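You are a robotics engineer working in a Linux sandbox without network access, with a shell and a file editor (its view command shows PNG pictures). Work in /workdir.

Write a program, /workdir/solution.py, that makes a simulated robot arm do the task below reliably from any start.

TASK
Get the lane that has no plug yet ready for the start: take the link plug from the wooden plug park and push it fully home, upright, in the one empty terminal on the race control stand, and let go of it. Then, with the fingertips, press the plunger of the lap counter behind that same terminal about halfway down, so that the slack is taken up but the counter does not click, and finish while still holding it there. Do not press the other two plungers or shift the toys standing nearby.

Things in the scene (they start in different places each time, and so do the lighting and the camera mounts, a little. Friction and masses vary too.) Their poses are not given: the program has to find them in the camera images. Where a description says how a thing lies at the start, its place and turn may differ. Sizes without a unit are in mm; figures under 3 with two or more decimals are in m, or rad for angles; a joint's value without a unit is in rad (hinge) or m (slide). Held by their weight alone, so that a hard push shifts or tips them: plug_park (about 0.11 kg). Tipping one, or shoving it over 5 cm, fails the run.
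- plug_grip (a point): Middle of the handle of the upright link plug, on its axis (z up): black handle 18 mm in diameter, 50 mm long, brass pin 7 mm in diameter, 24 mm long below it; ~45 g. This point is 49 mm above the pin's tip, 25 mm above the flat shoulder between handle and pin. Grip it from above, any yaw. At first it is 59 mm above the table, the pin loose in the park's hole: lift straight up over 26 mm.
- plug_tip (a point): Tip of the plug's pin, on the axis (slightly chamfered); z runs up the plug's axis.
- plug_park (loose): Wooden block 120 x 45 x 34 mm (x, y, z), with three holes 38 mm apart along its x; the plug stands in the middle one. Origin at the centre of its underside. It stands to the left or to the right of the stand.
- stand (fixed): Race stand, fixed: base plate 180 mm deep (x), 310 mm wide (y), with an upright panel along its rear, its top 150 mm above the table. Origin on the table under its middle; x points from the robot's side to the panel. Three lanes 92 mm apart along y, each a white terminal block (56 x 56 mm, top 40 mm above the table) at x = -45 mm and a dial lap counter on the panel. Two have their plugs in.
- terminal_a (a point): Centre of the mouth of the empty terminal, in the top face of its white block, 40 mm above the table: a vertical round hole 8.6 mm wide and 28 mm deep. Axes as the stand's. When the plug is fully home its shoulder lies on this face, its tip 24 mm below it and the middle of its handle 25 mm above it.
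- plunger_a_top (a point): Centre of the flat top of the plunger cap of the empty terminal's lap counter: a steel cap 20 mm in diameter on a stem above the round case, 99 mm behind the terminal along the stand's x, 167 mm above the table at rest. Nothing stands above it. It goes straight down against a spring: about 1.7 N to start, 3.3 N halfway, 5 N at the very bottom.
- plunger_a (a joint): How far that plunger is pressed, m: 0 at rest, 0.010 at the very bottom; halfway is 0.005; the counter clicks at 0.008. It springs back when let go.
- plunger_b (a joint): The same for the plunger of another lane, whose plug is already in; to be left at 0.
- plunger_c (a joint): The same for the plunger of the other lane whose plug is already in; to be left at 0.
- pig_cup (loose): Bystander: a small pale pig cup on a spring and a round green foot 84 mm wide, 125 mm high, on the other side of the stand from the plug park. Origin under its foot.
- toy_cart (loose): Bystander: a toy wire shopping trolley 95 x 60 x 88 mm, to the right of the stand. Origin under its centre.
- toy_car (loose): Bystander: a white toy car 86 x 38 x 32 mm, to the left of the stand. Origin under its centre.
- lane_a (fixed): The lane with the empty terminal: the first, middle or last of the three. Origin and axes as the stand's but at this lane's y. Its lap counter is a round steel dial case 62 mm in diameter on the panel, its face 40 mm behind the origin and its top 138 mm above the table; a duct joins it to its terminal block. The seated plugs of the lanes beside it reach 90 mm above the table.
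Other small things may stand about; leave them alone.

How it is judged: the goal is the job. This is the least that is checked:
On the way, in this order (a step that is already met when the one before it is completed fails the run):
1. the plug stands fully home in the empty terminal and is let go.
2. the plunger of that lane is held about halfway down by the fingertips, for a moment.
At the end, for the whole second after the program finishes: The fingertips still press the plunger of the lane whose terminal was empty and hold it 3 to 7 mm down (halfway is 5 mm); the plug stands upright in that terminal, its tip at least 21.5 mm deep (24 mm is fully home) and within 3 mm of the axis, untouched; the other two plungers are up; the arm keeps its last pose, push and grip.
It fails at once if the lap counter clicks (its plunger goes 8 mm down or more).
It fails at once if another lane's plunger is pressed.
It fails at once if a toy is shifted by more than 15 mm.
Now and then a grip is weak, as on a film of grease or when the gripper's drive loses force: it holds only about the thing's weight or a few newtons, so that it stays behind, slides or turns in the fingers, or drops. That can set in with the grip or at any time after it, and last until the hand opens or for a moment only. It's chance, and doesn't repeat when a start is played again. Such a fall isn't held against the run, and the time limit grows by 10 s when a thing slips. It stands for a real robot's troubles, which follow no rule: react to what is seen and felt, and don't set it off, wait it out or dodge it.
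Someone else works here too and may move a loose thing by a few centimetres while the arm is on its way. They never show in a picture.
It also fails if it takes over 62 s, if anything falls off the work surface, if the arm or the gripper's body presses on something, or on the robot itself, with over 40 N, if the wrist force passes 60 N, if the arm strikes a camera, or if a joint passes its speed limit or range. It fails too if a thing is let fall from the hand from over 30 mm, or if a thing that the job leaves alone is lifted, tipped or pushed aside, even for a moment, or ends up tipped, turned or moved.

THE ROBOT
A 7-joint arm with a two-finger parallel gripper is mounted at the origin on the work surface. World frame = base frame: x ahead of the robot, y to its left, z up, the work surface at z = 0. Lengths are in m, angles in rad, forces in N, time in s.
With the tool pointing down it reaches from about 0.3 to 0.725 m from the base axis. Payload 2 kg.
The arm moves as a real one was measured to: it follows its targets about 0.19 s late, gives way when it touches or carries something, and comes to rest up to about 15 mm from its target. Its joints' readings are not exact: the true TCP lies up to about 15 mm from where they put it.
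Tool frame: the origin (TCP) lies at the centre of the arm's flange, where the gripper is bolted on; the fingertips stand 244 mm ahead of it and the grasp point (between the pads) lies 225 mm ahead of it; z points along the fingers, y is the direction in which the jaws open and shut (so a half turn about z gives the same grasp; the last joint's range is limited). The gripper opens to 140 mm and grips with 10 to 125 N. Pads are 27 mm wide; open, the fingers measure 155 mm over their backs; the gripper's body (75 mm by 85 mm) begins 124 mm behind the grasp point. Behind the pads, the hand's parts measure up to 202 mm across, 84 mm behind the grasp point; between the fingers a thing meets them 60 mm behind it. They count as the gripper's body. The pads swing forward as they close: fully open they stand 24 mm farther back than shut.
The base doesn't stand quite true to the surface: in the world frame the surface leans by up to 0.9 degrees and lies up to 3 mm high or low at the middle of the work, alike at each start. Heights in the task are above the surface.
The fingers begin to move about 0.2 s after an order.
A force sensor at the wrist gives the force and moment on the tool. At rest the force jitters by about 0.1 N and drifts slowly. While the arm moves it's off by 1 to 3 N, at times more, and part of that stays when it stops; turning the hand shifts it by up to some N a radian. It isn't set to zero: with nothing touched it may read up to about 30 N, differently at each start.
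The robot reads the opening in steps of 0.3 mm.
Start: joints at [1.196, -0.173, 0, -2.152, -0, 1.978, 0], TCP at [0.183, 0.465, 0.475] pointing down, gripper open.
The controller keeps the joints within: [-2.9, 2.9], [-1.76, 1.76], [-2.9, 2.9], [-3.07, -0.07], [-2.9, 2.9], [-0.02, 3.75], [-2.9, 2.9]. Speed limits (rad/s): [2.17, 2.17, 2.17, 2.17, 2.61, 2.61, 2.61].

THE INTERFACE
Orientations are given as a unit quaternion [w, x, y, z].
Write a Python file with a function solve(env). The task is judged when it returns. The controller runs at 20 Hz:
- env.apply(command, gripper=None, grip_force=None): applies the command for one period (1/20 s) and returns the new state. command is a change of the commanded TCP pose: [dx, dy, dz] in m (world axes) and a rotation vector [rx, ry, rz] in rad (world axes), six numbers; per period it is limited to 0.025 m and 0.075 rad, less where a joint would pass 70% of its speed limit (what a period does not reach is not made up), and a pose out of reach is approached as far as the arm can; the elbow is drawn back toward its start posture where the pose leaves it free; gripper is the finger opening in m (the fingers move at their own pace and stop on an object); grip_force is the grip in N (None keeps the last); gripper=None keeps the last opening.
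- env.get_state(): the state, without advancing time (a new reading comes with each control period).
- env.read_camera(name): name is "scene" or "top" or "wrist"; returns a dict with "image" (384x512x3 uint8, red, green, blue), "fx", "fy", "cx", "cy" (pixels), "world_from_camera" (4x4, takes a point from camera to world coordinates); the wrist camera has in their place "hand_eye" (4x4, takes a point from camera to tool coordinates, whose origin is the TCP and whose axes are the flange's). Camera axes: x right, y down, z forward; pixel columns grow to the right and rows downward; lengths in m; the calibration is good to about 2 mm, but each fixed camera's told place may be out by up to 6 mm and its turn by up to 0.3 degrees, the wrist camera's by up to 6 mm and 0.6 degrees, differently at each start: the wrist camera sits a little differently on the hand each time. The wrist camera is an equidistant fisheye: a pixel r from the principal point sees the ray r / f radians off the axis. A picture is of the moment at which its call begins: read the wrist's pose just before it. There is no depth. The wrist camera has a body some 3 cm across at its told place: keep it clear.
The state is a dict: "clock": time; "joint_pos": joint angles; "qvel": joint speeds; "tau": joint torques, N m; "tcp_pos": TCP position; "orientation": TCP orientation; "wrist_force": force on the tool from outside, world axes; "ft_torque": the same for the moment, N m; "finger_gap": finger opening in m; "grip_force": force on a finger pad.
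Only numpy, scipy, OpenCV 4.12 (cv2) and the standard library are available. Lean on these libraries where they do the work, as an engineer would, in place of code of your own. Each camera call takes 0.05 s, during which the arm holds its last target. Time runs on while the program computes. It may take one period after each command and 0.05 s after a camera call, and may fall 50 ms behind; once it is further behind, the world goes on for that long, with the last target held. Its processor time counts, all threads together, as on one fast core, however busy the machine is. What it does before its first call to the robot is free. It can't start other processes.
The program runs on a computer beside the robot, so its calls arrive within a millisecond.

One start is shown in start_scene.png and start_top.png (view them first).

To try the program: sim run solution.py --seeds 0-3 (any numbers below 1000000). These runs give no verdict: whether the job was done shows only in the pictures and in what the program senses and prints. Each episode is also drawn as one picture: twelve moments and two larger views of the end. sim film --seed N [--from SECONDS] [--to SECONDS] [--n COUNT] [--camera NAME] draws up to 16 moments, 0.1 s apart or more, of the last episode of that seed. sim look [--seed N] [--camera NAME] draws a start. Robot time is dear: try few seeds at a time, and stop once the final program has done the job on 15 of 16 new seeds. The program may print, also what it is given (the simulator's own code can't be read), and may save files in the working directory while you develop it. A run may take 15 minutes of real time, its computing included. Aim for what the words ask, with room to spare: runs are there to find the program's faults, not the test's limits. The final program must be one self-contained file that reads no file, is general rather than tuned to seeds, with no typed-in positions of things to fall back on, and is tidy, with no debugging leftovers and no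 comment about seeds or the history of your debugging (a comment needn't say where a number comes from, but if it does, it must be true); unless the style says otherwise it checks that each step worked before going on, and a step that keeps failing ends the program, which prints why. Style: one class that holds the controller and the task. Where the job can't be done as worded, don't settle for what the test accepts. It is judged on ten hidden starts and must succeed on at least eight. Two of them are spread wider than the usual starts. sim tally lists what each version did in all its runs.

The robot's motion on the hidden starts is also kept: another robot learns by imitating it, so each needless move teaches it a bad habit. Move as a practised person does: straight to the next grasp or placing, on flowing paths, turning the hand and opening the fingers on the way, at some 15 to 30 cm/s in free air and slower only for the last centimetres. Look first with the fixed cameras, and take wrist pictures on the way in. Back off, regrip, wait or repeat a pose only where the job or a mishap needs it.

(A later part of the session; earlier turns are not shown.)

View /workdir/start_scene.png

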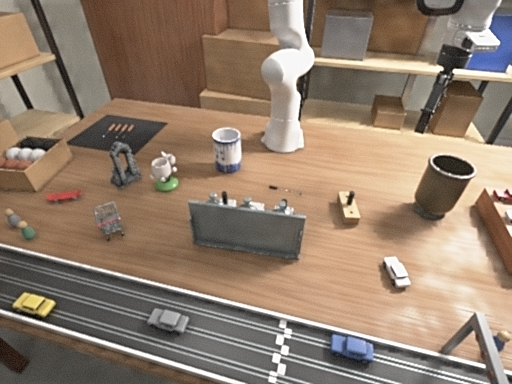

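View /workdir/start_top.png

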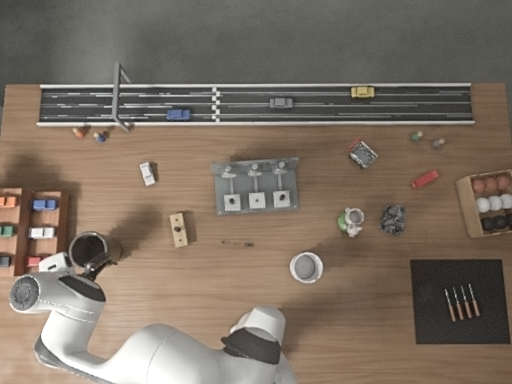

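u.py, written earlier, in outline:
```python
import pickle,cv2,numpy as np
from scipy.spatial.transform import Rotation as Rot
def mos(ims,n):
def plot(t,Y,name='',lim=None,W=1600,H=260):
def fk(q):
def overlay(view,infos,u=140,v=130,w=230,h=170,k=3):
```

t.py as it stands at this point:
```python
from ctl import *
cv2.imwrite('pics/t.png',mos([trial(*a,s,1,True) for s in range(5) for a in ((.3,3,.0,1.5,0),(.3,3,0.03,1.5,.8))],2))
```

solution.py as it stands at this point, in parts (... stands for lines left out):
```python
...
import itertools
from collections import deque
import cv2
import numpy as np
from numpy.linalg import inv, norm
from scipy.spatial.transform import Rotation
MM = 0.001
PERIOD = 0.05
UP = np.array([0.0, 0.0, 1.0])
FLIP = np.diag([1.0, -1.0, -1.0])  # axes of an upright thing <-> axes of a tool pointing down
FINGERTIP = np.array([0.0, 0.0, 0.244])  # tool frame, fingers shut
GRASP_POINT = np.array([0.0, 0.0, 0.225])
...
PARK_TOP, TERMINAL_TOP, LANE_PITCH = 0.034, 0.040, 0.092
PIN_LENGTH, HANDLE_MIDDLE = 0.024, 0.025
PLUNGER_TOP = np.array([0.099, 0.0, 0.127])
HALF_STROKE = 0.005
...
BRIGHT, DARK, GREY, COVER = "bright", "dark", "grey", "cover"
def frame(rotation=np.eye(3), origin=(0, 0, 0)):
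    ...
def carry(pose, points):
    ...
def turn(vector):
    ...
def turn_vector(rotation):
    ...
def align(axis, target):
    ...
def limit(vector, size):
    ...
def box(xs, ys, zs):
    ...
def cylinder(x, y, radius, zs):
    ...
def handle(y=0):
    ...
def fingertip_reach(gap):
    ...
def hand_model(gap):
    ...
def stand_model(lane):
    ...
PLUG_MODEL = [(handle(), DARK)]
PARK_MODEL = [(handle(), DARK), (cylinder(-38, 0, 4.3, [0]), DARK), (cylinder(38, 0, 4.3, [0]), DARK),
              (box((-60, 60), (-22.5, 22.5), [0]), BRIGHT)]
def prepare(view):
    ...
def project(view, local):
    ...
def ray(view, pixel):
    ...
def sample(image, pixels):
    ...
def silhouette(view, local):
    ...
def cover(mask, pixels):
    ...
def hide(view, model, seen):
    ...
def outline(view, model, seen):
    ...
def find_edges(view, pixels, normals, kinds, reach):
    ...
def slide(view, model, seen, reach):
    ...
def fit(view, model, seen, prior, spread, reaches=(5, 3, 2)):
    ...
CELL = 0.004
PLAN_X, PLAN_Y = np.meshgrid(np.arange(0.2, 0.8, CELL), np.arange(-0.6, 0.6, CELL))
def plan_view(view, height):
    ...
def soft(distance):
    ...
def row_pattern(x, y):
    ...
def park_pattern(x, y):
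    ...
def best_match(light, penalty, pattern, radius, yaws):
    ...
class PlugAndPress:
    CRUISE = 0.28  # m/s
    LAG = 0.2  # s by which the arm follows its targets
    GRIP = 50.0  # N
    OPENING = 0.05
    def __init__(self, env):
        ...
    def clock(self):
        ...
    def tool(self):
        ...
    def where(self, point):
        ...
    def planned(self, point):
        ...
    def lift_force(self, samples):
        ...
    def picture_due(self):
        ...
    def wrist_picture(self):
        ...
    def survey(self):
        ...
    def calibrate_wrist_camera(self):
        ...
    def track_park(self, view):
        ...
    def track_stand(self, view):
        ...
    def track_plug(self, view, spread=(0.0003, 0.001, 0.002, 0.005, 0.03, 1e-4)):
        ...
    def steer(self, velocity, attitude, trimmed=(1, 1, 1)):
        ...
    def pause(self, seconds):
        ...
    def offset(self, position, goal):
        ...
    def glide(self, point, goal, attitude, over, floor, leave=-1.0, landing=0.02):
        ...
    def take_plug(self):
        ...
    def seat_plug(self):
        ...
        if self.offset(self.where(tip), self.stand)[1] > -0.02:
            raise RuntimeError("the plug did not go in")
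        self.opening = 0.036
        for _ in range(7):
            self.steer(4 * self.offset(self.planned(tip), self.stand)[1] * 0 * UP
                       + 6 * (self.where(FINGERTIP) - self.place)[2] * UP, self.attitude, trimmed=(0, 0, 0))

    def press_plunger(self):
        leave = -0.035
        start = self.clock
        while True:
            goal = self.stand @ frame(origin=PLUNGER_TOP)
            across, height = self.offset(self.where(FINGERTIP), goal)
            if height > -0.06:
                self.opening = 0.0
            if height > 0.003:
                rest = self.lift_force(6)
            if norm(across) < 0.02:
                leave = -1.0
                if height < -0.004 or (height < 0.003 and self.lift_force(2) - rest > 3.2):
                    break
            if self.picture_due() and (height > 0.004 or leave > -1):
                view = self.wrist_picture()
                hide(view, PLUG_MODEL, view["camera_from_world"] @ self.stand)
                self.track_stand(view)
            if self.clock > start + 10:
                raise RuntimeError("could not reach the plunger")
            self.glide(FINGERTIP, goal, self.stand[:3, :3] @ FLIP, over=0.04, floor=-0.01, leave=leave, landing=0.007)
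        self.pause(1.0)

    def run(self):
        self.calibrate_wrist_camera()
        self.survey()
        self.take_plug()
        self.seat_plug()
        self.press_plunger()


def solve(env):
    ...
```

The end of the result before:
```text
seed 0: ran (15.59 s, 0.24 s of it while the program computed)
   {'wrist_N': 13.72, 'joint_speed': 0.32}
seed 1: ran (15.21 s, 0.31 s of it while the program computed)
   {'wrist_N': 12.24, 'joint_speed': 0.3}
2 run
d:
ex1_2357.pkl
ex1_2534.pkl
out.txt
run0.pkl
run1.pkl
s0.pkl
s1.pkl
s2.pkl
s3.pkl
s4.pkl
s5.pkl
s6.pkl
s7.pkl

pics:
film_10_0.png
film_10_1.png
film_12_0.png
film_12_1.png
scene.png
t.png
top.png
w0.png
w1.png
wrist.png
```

```bash
cd /workdir; cat > an.py <<'E'
from u import *
import sys, solution as S
inv=np.linalg.inv
def load(n): return pickle.load(open(f'd/run{n}.pkl','rb'))
def traces(n):
    L=load(n);st=L['steps'];t=np.array([s['clock'] for s in st]);T=[tool(s) for s in st]
    tip=np.array([S.carry(x,S.FINGERTIP) for x in T]);rel=[]
    for s,x in zip(st,T):
        ph=s['ph'][0]
        if 'press_plunger' in s['ph']: r=S.carry(inv(s['stand'])@x,S.FINGERTIP)-S.PLUNGER_TOP
        elif s['plug'] is None or 'take_plug' in s['ph']: r=S.carry(inv(s['park'])@x,S.GRASP_POINT)-.025*S.UP
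        else: r=S.carry(inv(s['stand'])@x@s['plug'],-.024*S.UP)
        rel.append(r*1e3)
    F=np.array([s['wrist_force'] for s in st]);v=np.linalg.norm(np.gradient(tip,t,axis=0),axis=1)
    pl=np.array([np.r_[(s['plug'][:3,3]-(0,0,.25))*1e3,np.degrees(Rot.from_matrix(s['plug'][:3,:3]@S.FLIP).as_rotvec())[:2]] if s['plug'] is not None else np.zeros(5) for s in st])
    return np.vstack([plot(t,np.c_[tip,v],'tip, speed %s'%n,H=200),plot(t,rel,'rel',(-26,12),H=300),plot(t,rel,'rel',(-2,2),H=160),plot(t,F-np.median(F,0),'F',(-6,12),H=200),plot(t,pl,'plug',(-5,5),H=160),plot(t,[(s['finger_gap']*1e3,s['grip_force']) for s in st],'gap',(0,70),H=120)])
def views(n,t0=0,t1=99,m=12,k=3,box=(170,140,160,130)):
    L=load(n);ids=[i for i,p in enumerate(L['pics']) if p[0]=='wrist' and t0<=p[1]['clock']<=t1];ids=[ids[i] for i in sorted(set(np.linspace(0,len(ids)-1,m).astype(int)))];out=[]
    u,v,w,h=box
    for i in ids:
        _,s,view=L['pics'][i];view=S.prepare(dict(view));im=cv2.resize(view['image'][v:v+h,u:u+w,::-1],None,fx=k,fy=k,interpolation=cv2.INTER_CUBIC);txt='%.1f'%s['clock']
        for j,name,share,seen,model,hid in L['fits']:
            if j!=i: continue
            view['hidden']=np.unpackbits(hid).reshape(384,512);txt+=' %s %.2f'%(name[-5:],share);P,N,K=S.outline(view,model,seen)
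            for p in S.project(view,P): cv2.circle(im,tuple(np.int32(((p-(u,v)+.5)*k-.5)*16)),14,(0,255,0),-1,cv2.LINE_AA,4)
            if 'plug' in name: cv2.circle(im,tuple(np.int32(((S.project(view,S.carry(seen,-.024*S.UP))-(u,v)+.5)*k-.5)*16)),int(16*k*4),(0,0,255),1,cv2.LINE_AA,4)
        cv2.putText(im,txt,(3,14),0,.5,(255,0,0),2);out.append(im)
    return mos(out,4)
if __name__=='__main__':
    n=sys.argv[1];cv2.imwrite('pics/t.png',traces(n));cv2.imwrite('pics/v.png',views(n,*[float(x) for x in sys.argv[2:4]],m=16))
E
python3 an.py 0 3 10
```

View /workdir/pics/t.png

View /workdir/pics/v.png

View /workdir/pics/film_12_0.png

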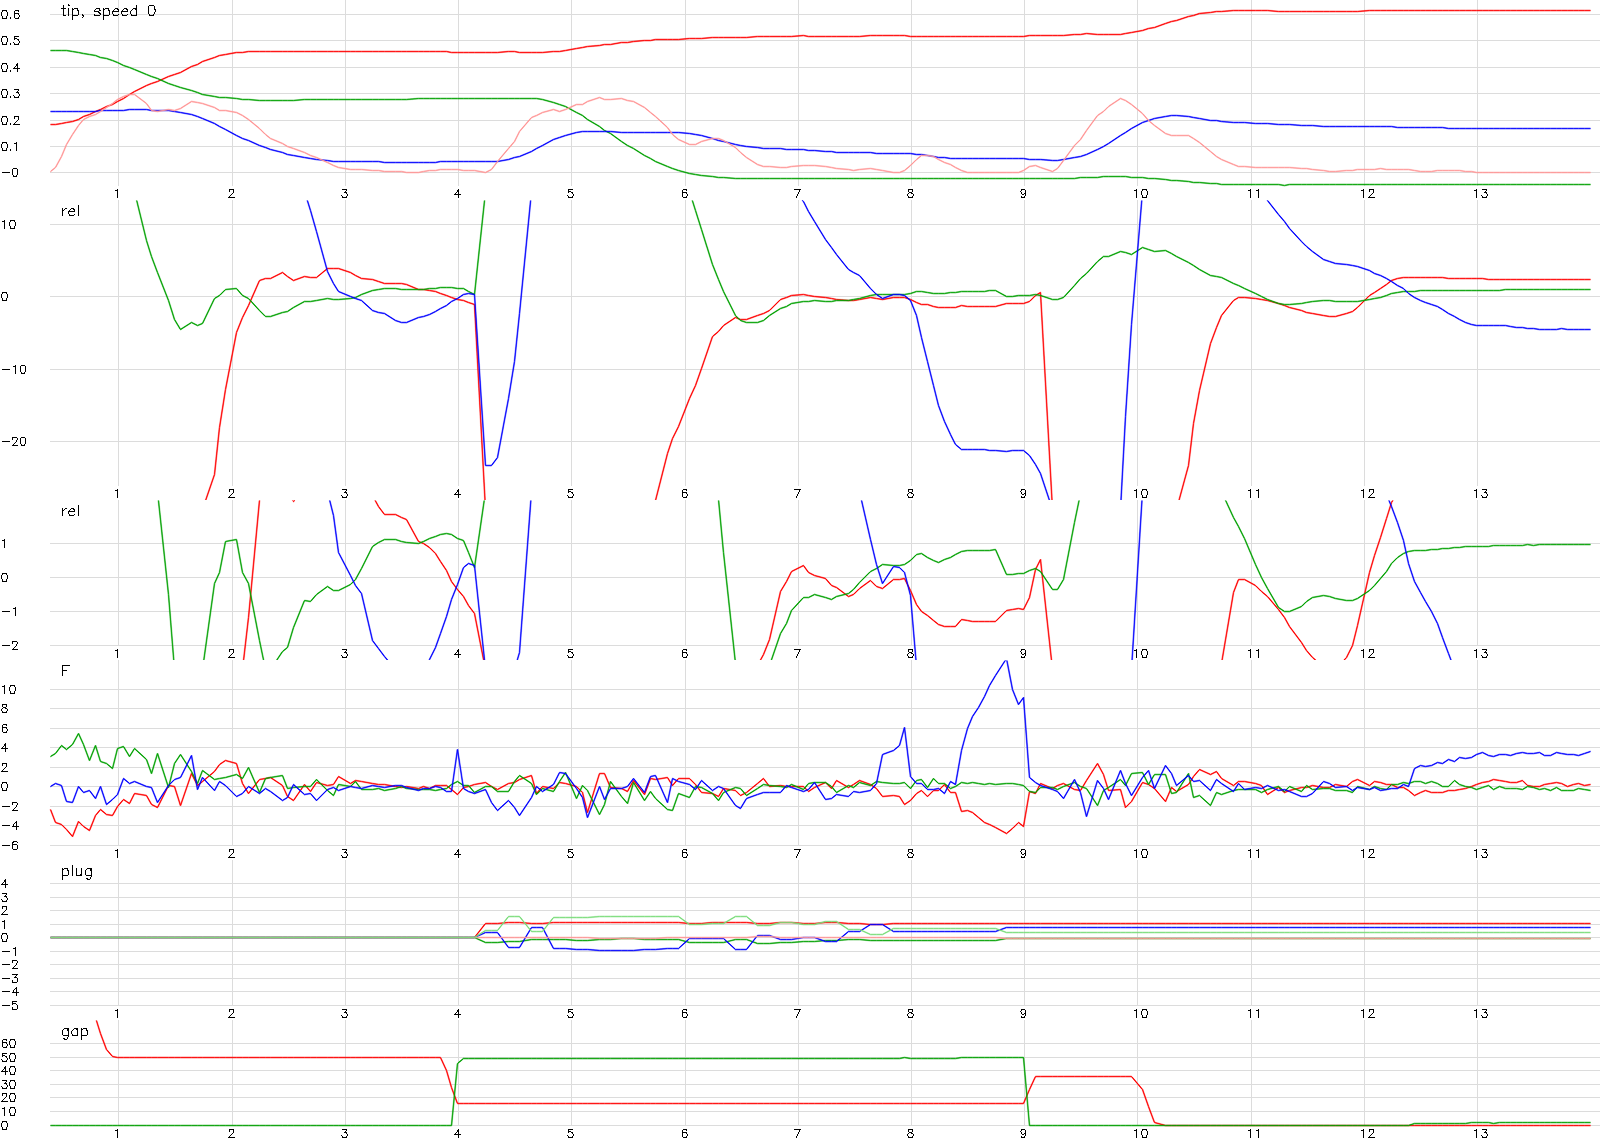

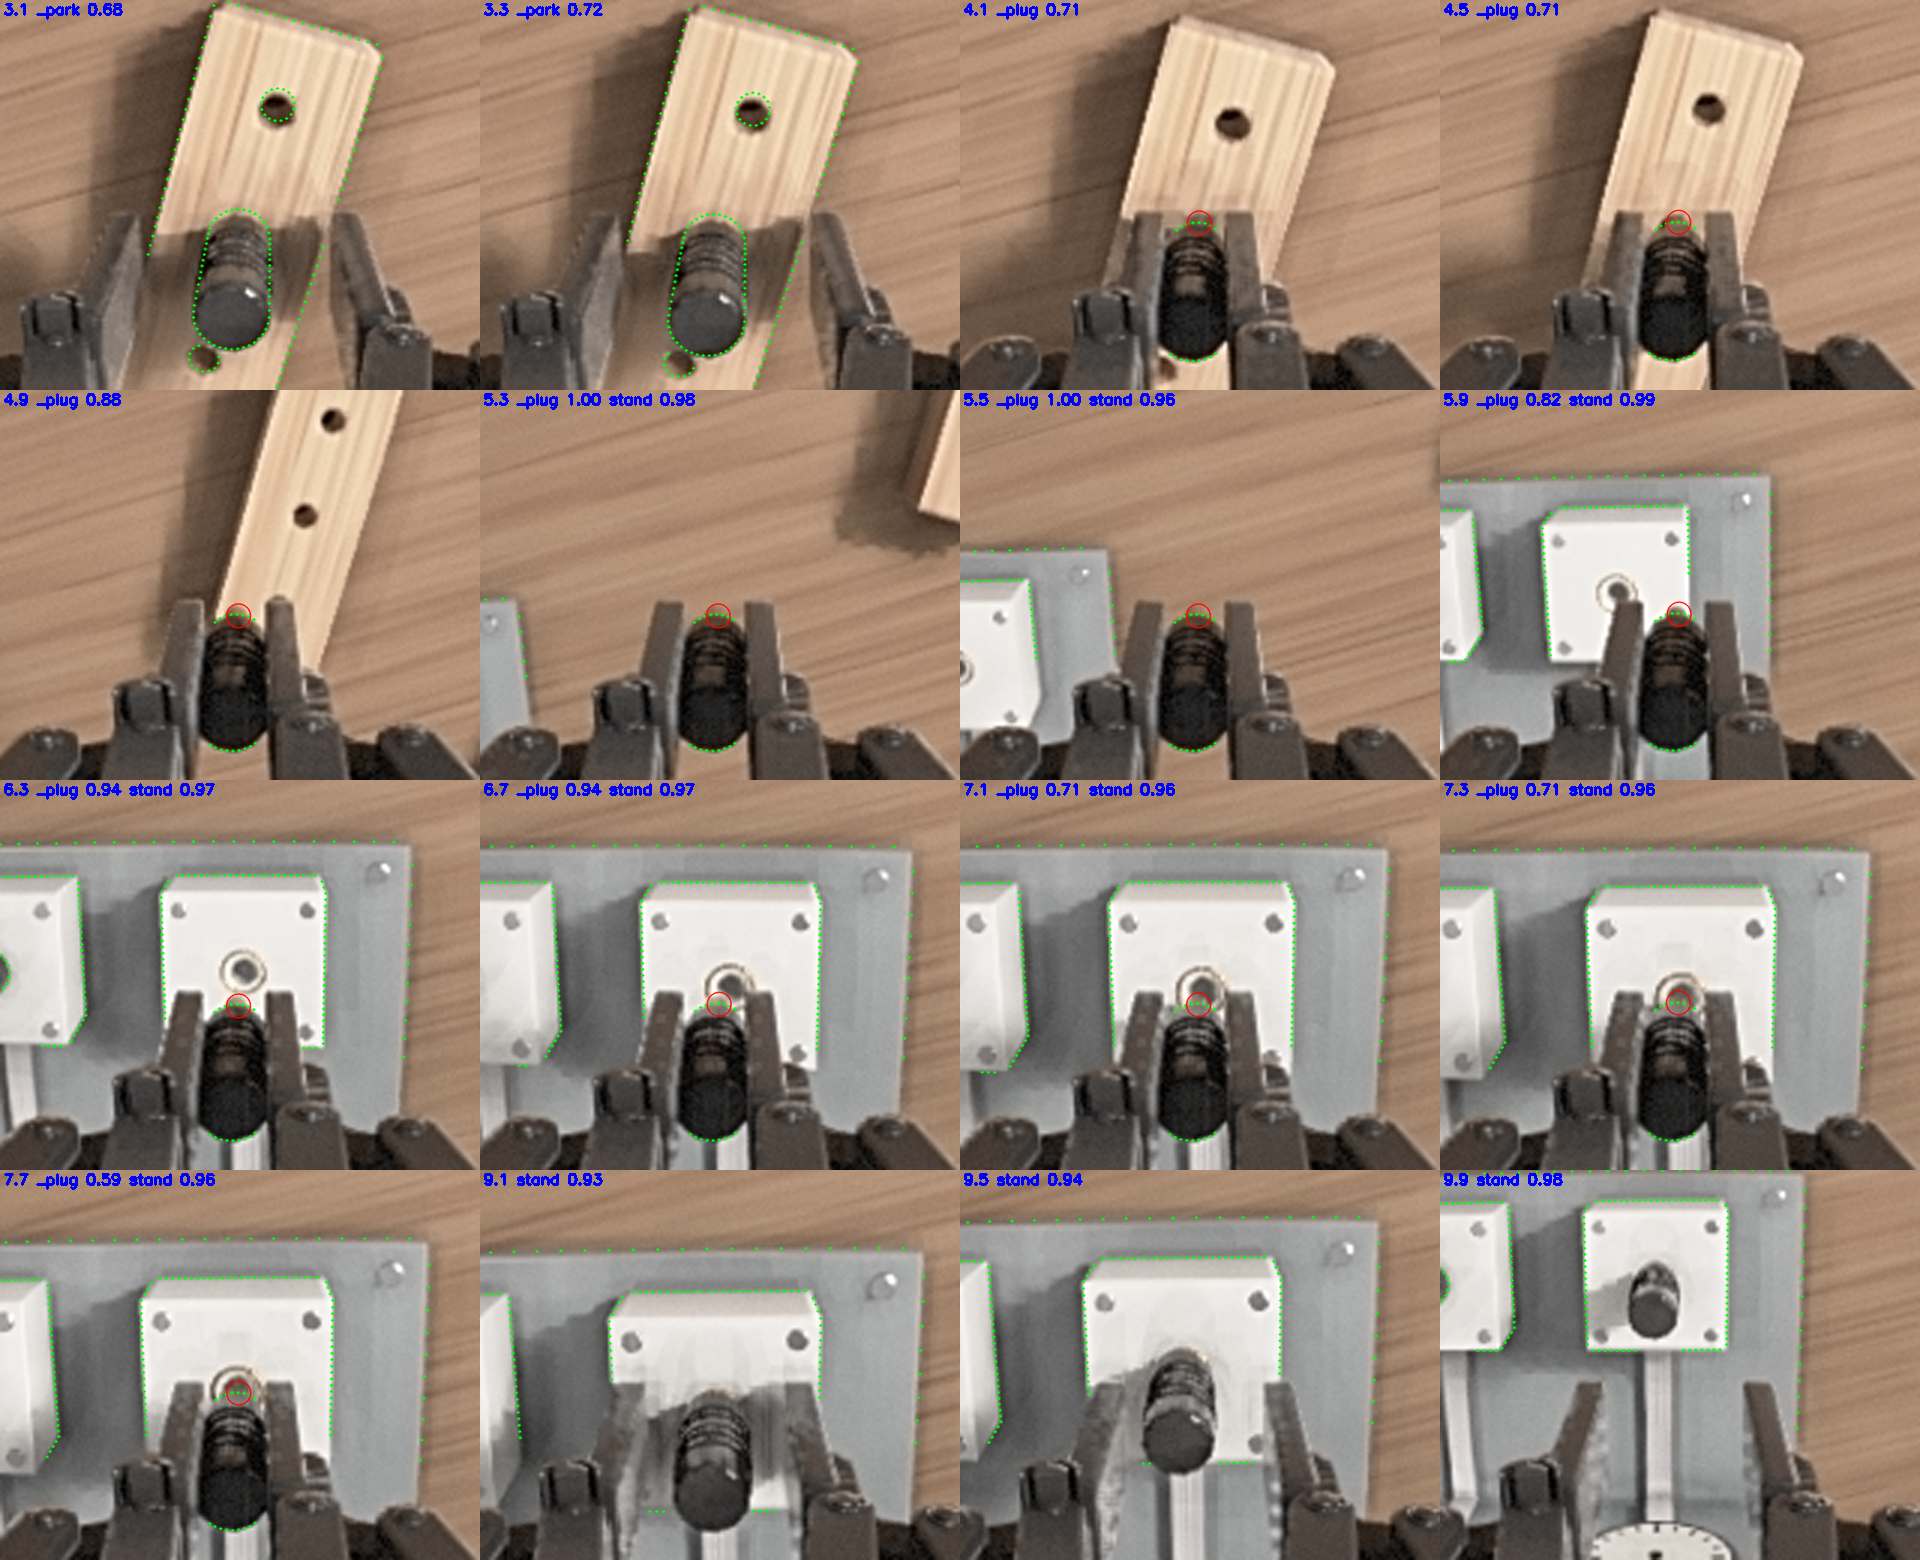

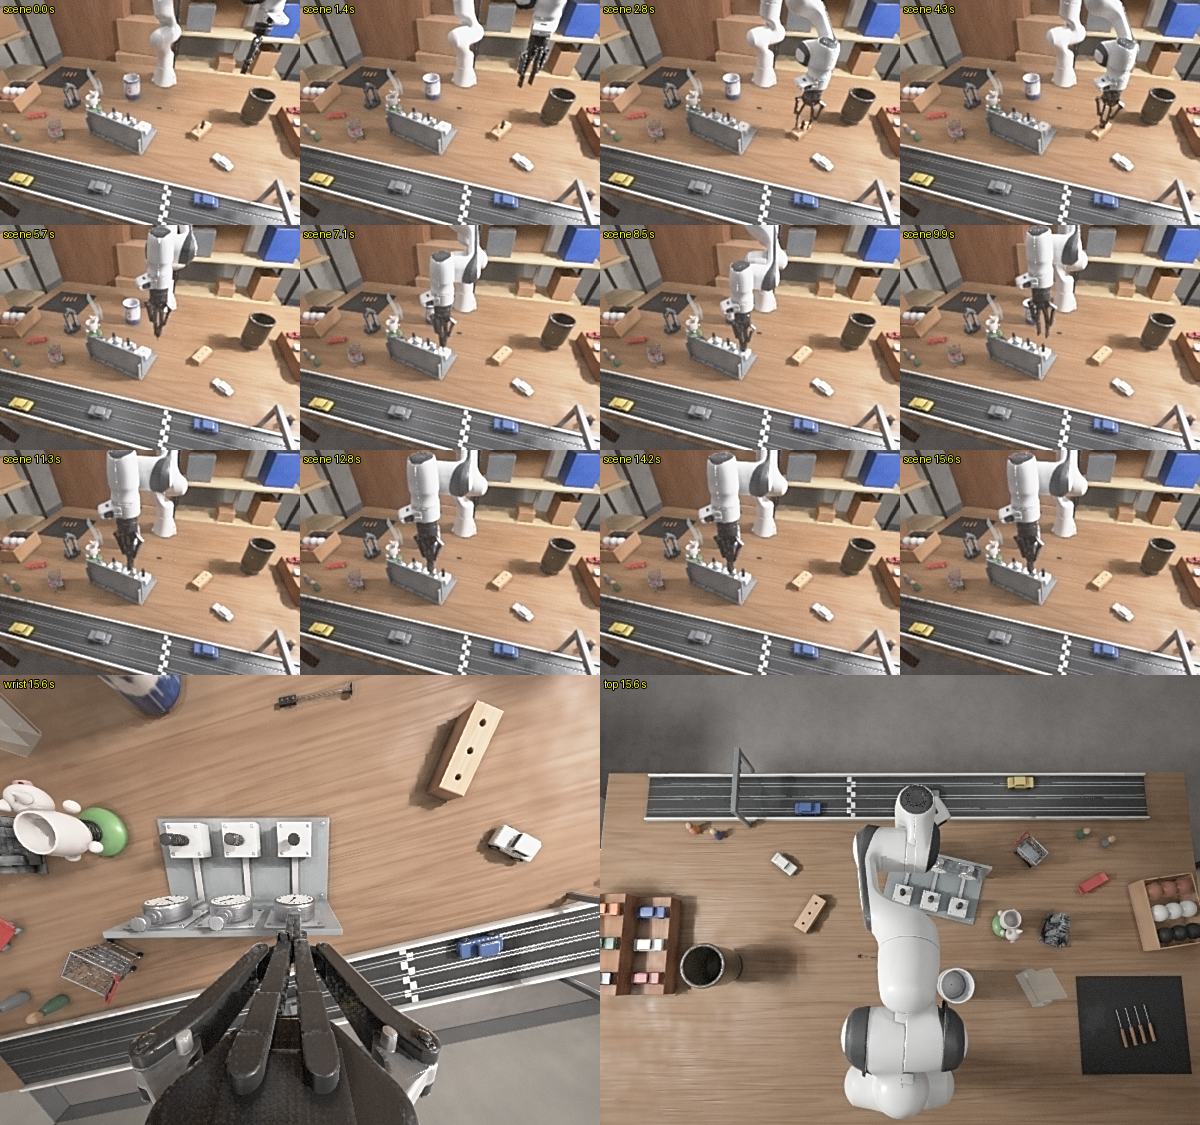

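```bash
cd /workdir; cat > t.py <<'E'
from an import *
cv2.imwrite('pics/t.png',traces(1))
ims=[]
for n in (0,1):
  L=load(n);C=L['steps'][0]['camera_from_tool']
  for i,(nm,s,v) in enumerate(L['pics']):
    if nm!='wrist' or not 4<s['clock']<9.9: continue
    F=[f for f in L['fits'] if f[0]==i and f[1]=='track_stand']
    if not F or s['clock']<7: continue
    v=S.prepare(dict(v));S.hide(v,S.hand_model(s['finger_gap']),C);st=F[0][3]
    P=[f for f in L['fits'] if f[0]==i and f[1]=='track_plug']
    if P: p=P[0][3]
    else: q,p=S.fit(v,S.PLUG_MODEL,st,st,(.0001,.002,.004,1e-4,1e-4,1e-4))
    r=inv(st)@p; print(n,round(s['clock'],2),bool(P),r[:3,3]*1e3,np.degrees(S.turn_vector(r[:3,:3])),S.carry(inv(C),st[:3,3])*1e3,S.project(v,st[:3,3]))
  ids=[np.argmin([abs(p[1]['clock']-t) for p in L['pics']]) for t in ((5.3,6.3,7.3,7.7,8.8,9.1) if n==0 else (4.7,5.9,6.9,7.3,8.2,8.7))]
  ims+=[cv2.resize(L['pics'][i][2]['image'][200:270,230-8*n:270-8*n,::-1],None,fx=8,fy=8,interpolation=cv2.INTER_CUBIC) for i in ids]
cv2.imwrite('pics/v.png',mos(ims,6))
E
python3 t.py
```

View /workdir/pics/t.png

View /workdir/pics/v.png

```text
0 7.14 True [-0.01 -0.52 34.72] [-0.54 -0.69  0.27] [  1.41  -1.03 284.39] [250.23 210.37]
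0 7.34 True [-0.58 -0.58 29.1 ] [-0.39 -0.07  0.18] [  1.9   -0.9  279.53] [249.99 212.6 ]
0 7.54 True [-0.26 -0.08 26.35] [-0.24  0.35  0.1 ] [  1.53  -0.37 277.33] [249.35 213.  ]
0 7.74 True [-0.08  0.37 24.51] [-0.07 -0.11  0.05] [  1.36   0.13 274.95] [248.73 213.7 ]
0 8.74 True [-0.88  0.02  2.68] [0.13 0.3  0.04] [  1.92  -0.05 253.38] [248.32 222.95]
0 9.14 False [-0.02 -0.03  1.18] [0. 0. 0.] [  0.43  -0.11 250.45] [248.27 222.54]
0 9.34 False [-0.01 -0.17  1.08] [-0. -0.  0.] [ -0.09  -0.07 250.22] [248.2  222.05]
0 9.54 False [-0.01 -0.05  1.6 ] [-0.  0.  0.] [ -5.84   4.02 269.61] [243.99 207.94]
0 9.74 False [-0.   -0.16  1.85] [-0.  0.  0.] [ -4.02   8.43 312.61] [241.37 196.4 ]
1 7.09 True [ 0.17  0.73 26.  ] [-0.06 -0.91  0.03] [ -0.18  -0.02 275.38] [243.26 210.87]
1 7.29 True [-0.22  0.26 22.82] [-0.05 -0.9  -0.01] [  0.22  -0.55 272.03] [243.7  212.52]
1 8.49 True [ 0.78  0.24 -1.3 ] [0.19 0.44 0.01] [ -0.94  -0.35 249.59] [242.31 220.18]
1 8.89 False [-0.01 -0.3   0.29] [ 0. -0.  0.] [ -0.22  -0.69 246.25] [242.56 222.48]
1 9.09 False [-0.01  0.03  0.43] [0. 0. 0.] [ -0.9   -0.84 246.74] [242.76 221.47]
1 9.29 False [-0.01 -0.6   0.59] [ 0. -0. -0.] [ -7.17   0.47 266.67] [242.15 206.43]
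1 9.49 False [-0.01 -0.34  1.39] [ 0. -0. -0.] [ -6.75   4.72 309.7 ] [239.89 193.6 ]
1 9.69 False [-0.   -0.32  2.49] [ 0.  0. -0.] [-15.17   8.88 364.02] [238.75 174.33]
1 9.89 False [ 0.   -0.44  1.74] [ 0. -0. -0.] [-38.95  10.34 403.18] [239.17 150.06]
```

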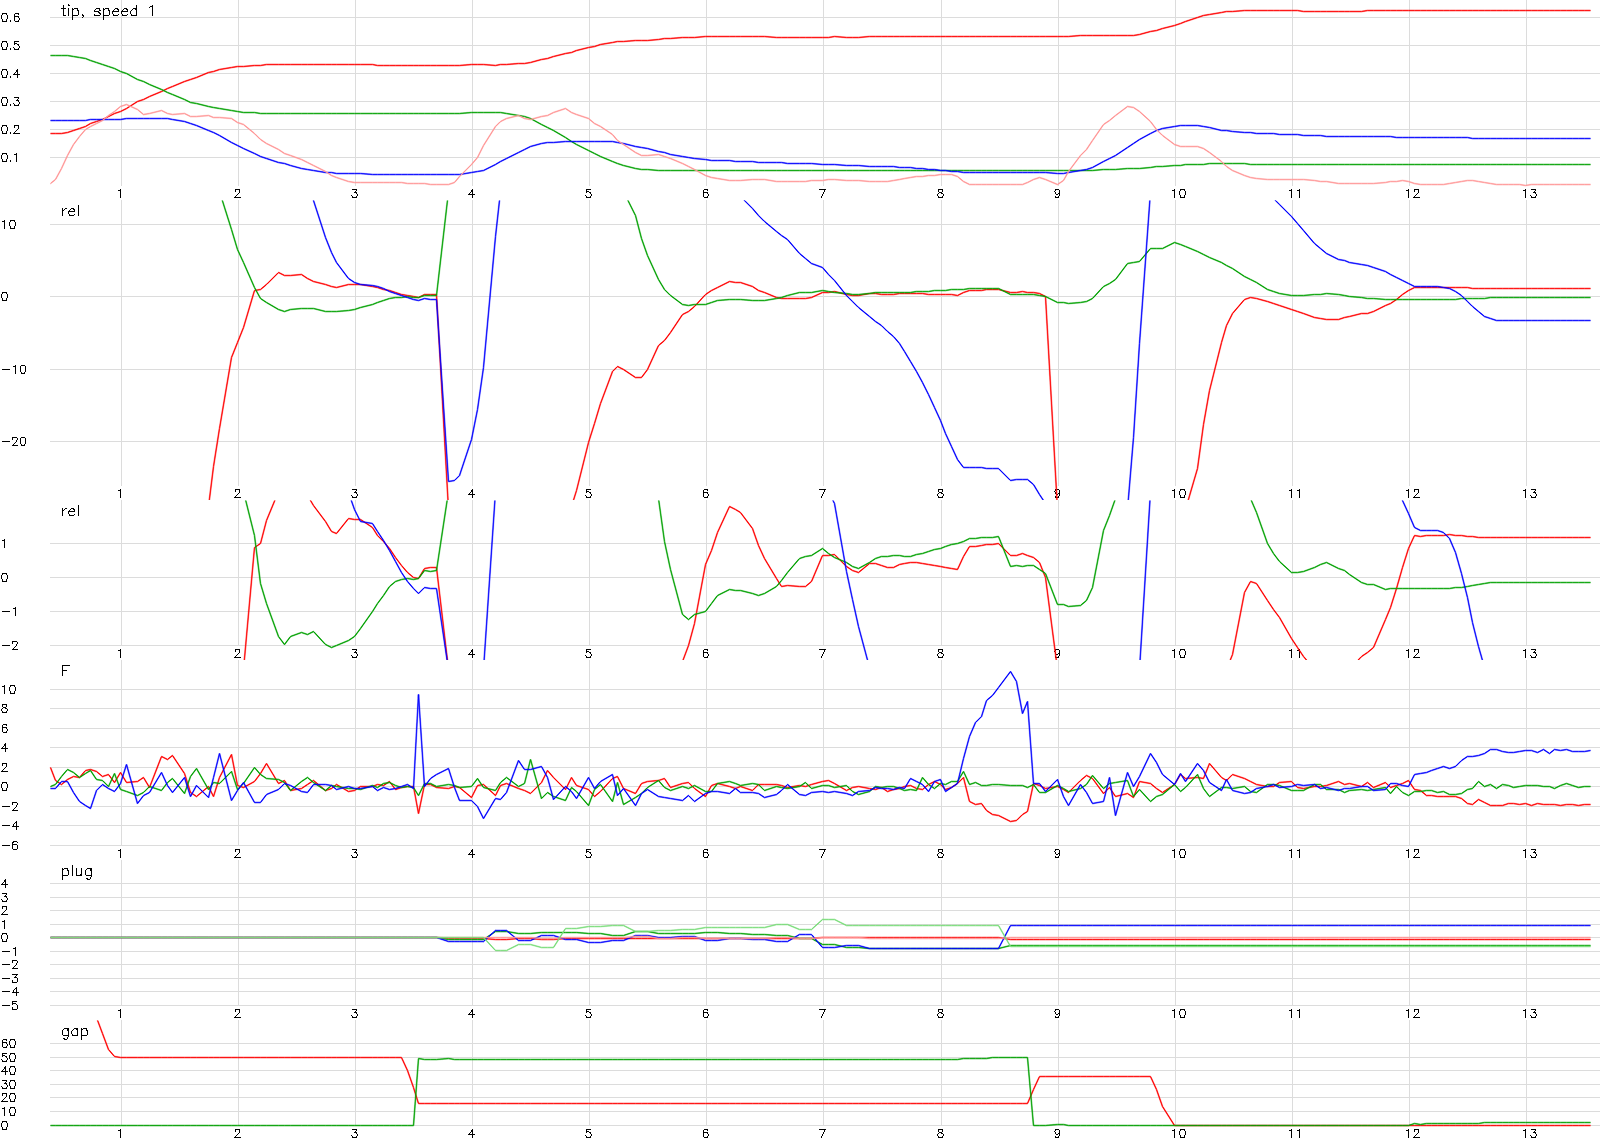

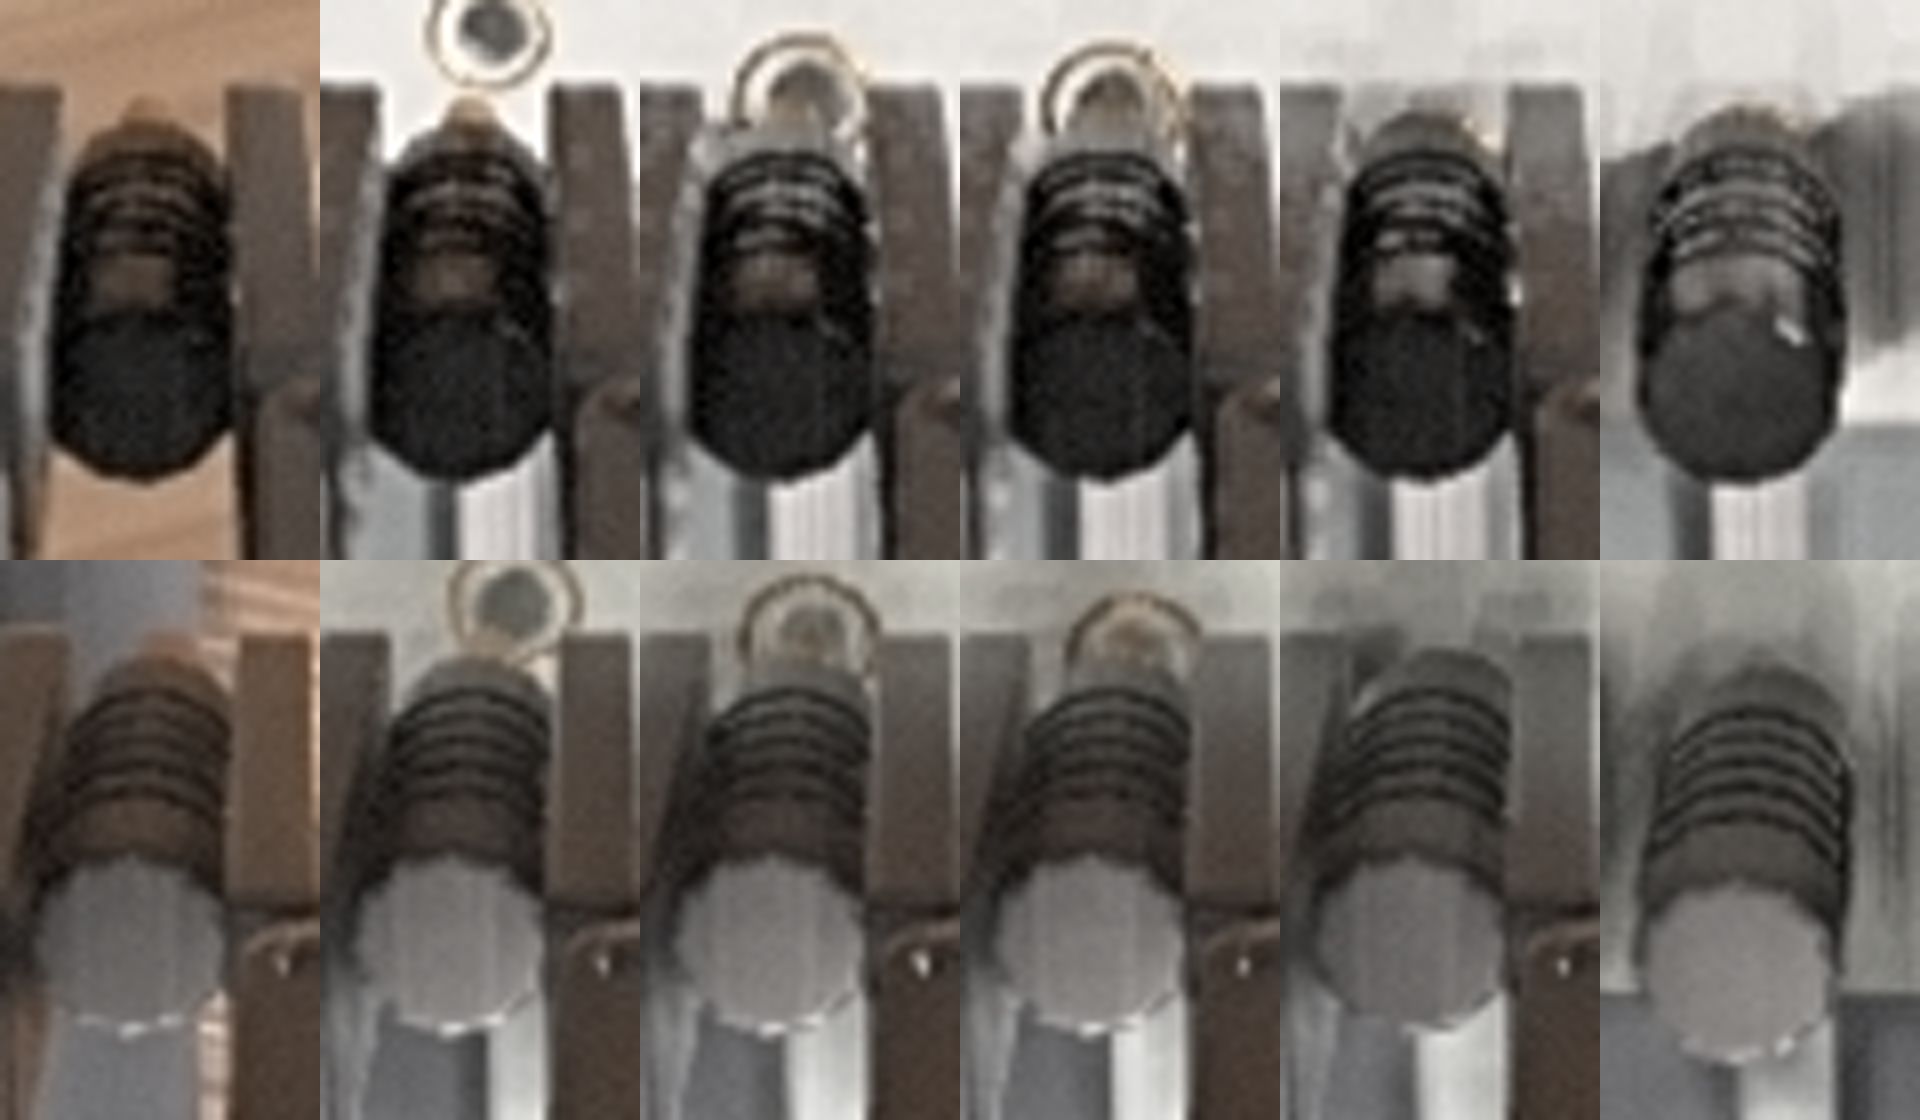

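```bash
cd /workdir; cat > t.py <<'E'
from an import *
zs=np.arange(-4,56,.25);R={}
for r in (7.5,8.,8.5,9.):
 prof=[[],[]]
 for n in (0,1):
  L=load(n);C=L['steps'][0]['camera_from_tool']
  for j,name,share,seen,model,hid in L['fits']:
    if name!='track_stand' or share<.9: continue
    v=S.prepare(dict(L['pics'][j][2]))
    for c,k in model:
      if k!=S.DARK: continue
      y=c[:,1].mean();eye=inv(seen)[:3,3]-(0,y,0)
      if eye[2]>.31 or abs(y)>.1: continue
      a0=np.arctan2(eye[1],eye[0]);a=a0+np.linspace(-.5,.5,7)
      P=np.array([[(r*1e-3*np.cos(t),y+r*1e-3*np.sin(t),z*1e-3) for z in zs] for t in a])
      prof[n].append(S.sample(v[S.BRIGHT],S.project(v,S.carry(seen,P))).mean(0))
 R[r]=np.array([np.mean(p,0) for p in prof]).T
cv2.imwrite('pics/t.png',np.vstack([plot(zs,R[r],str(r),(0,160)) for r in R]))
E
python3 t.py
```

View /workdir/pics/t.png

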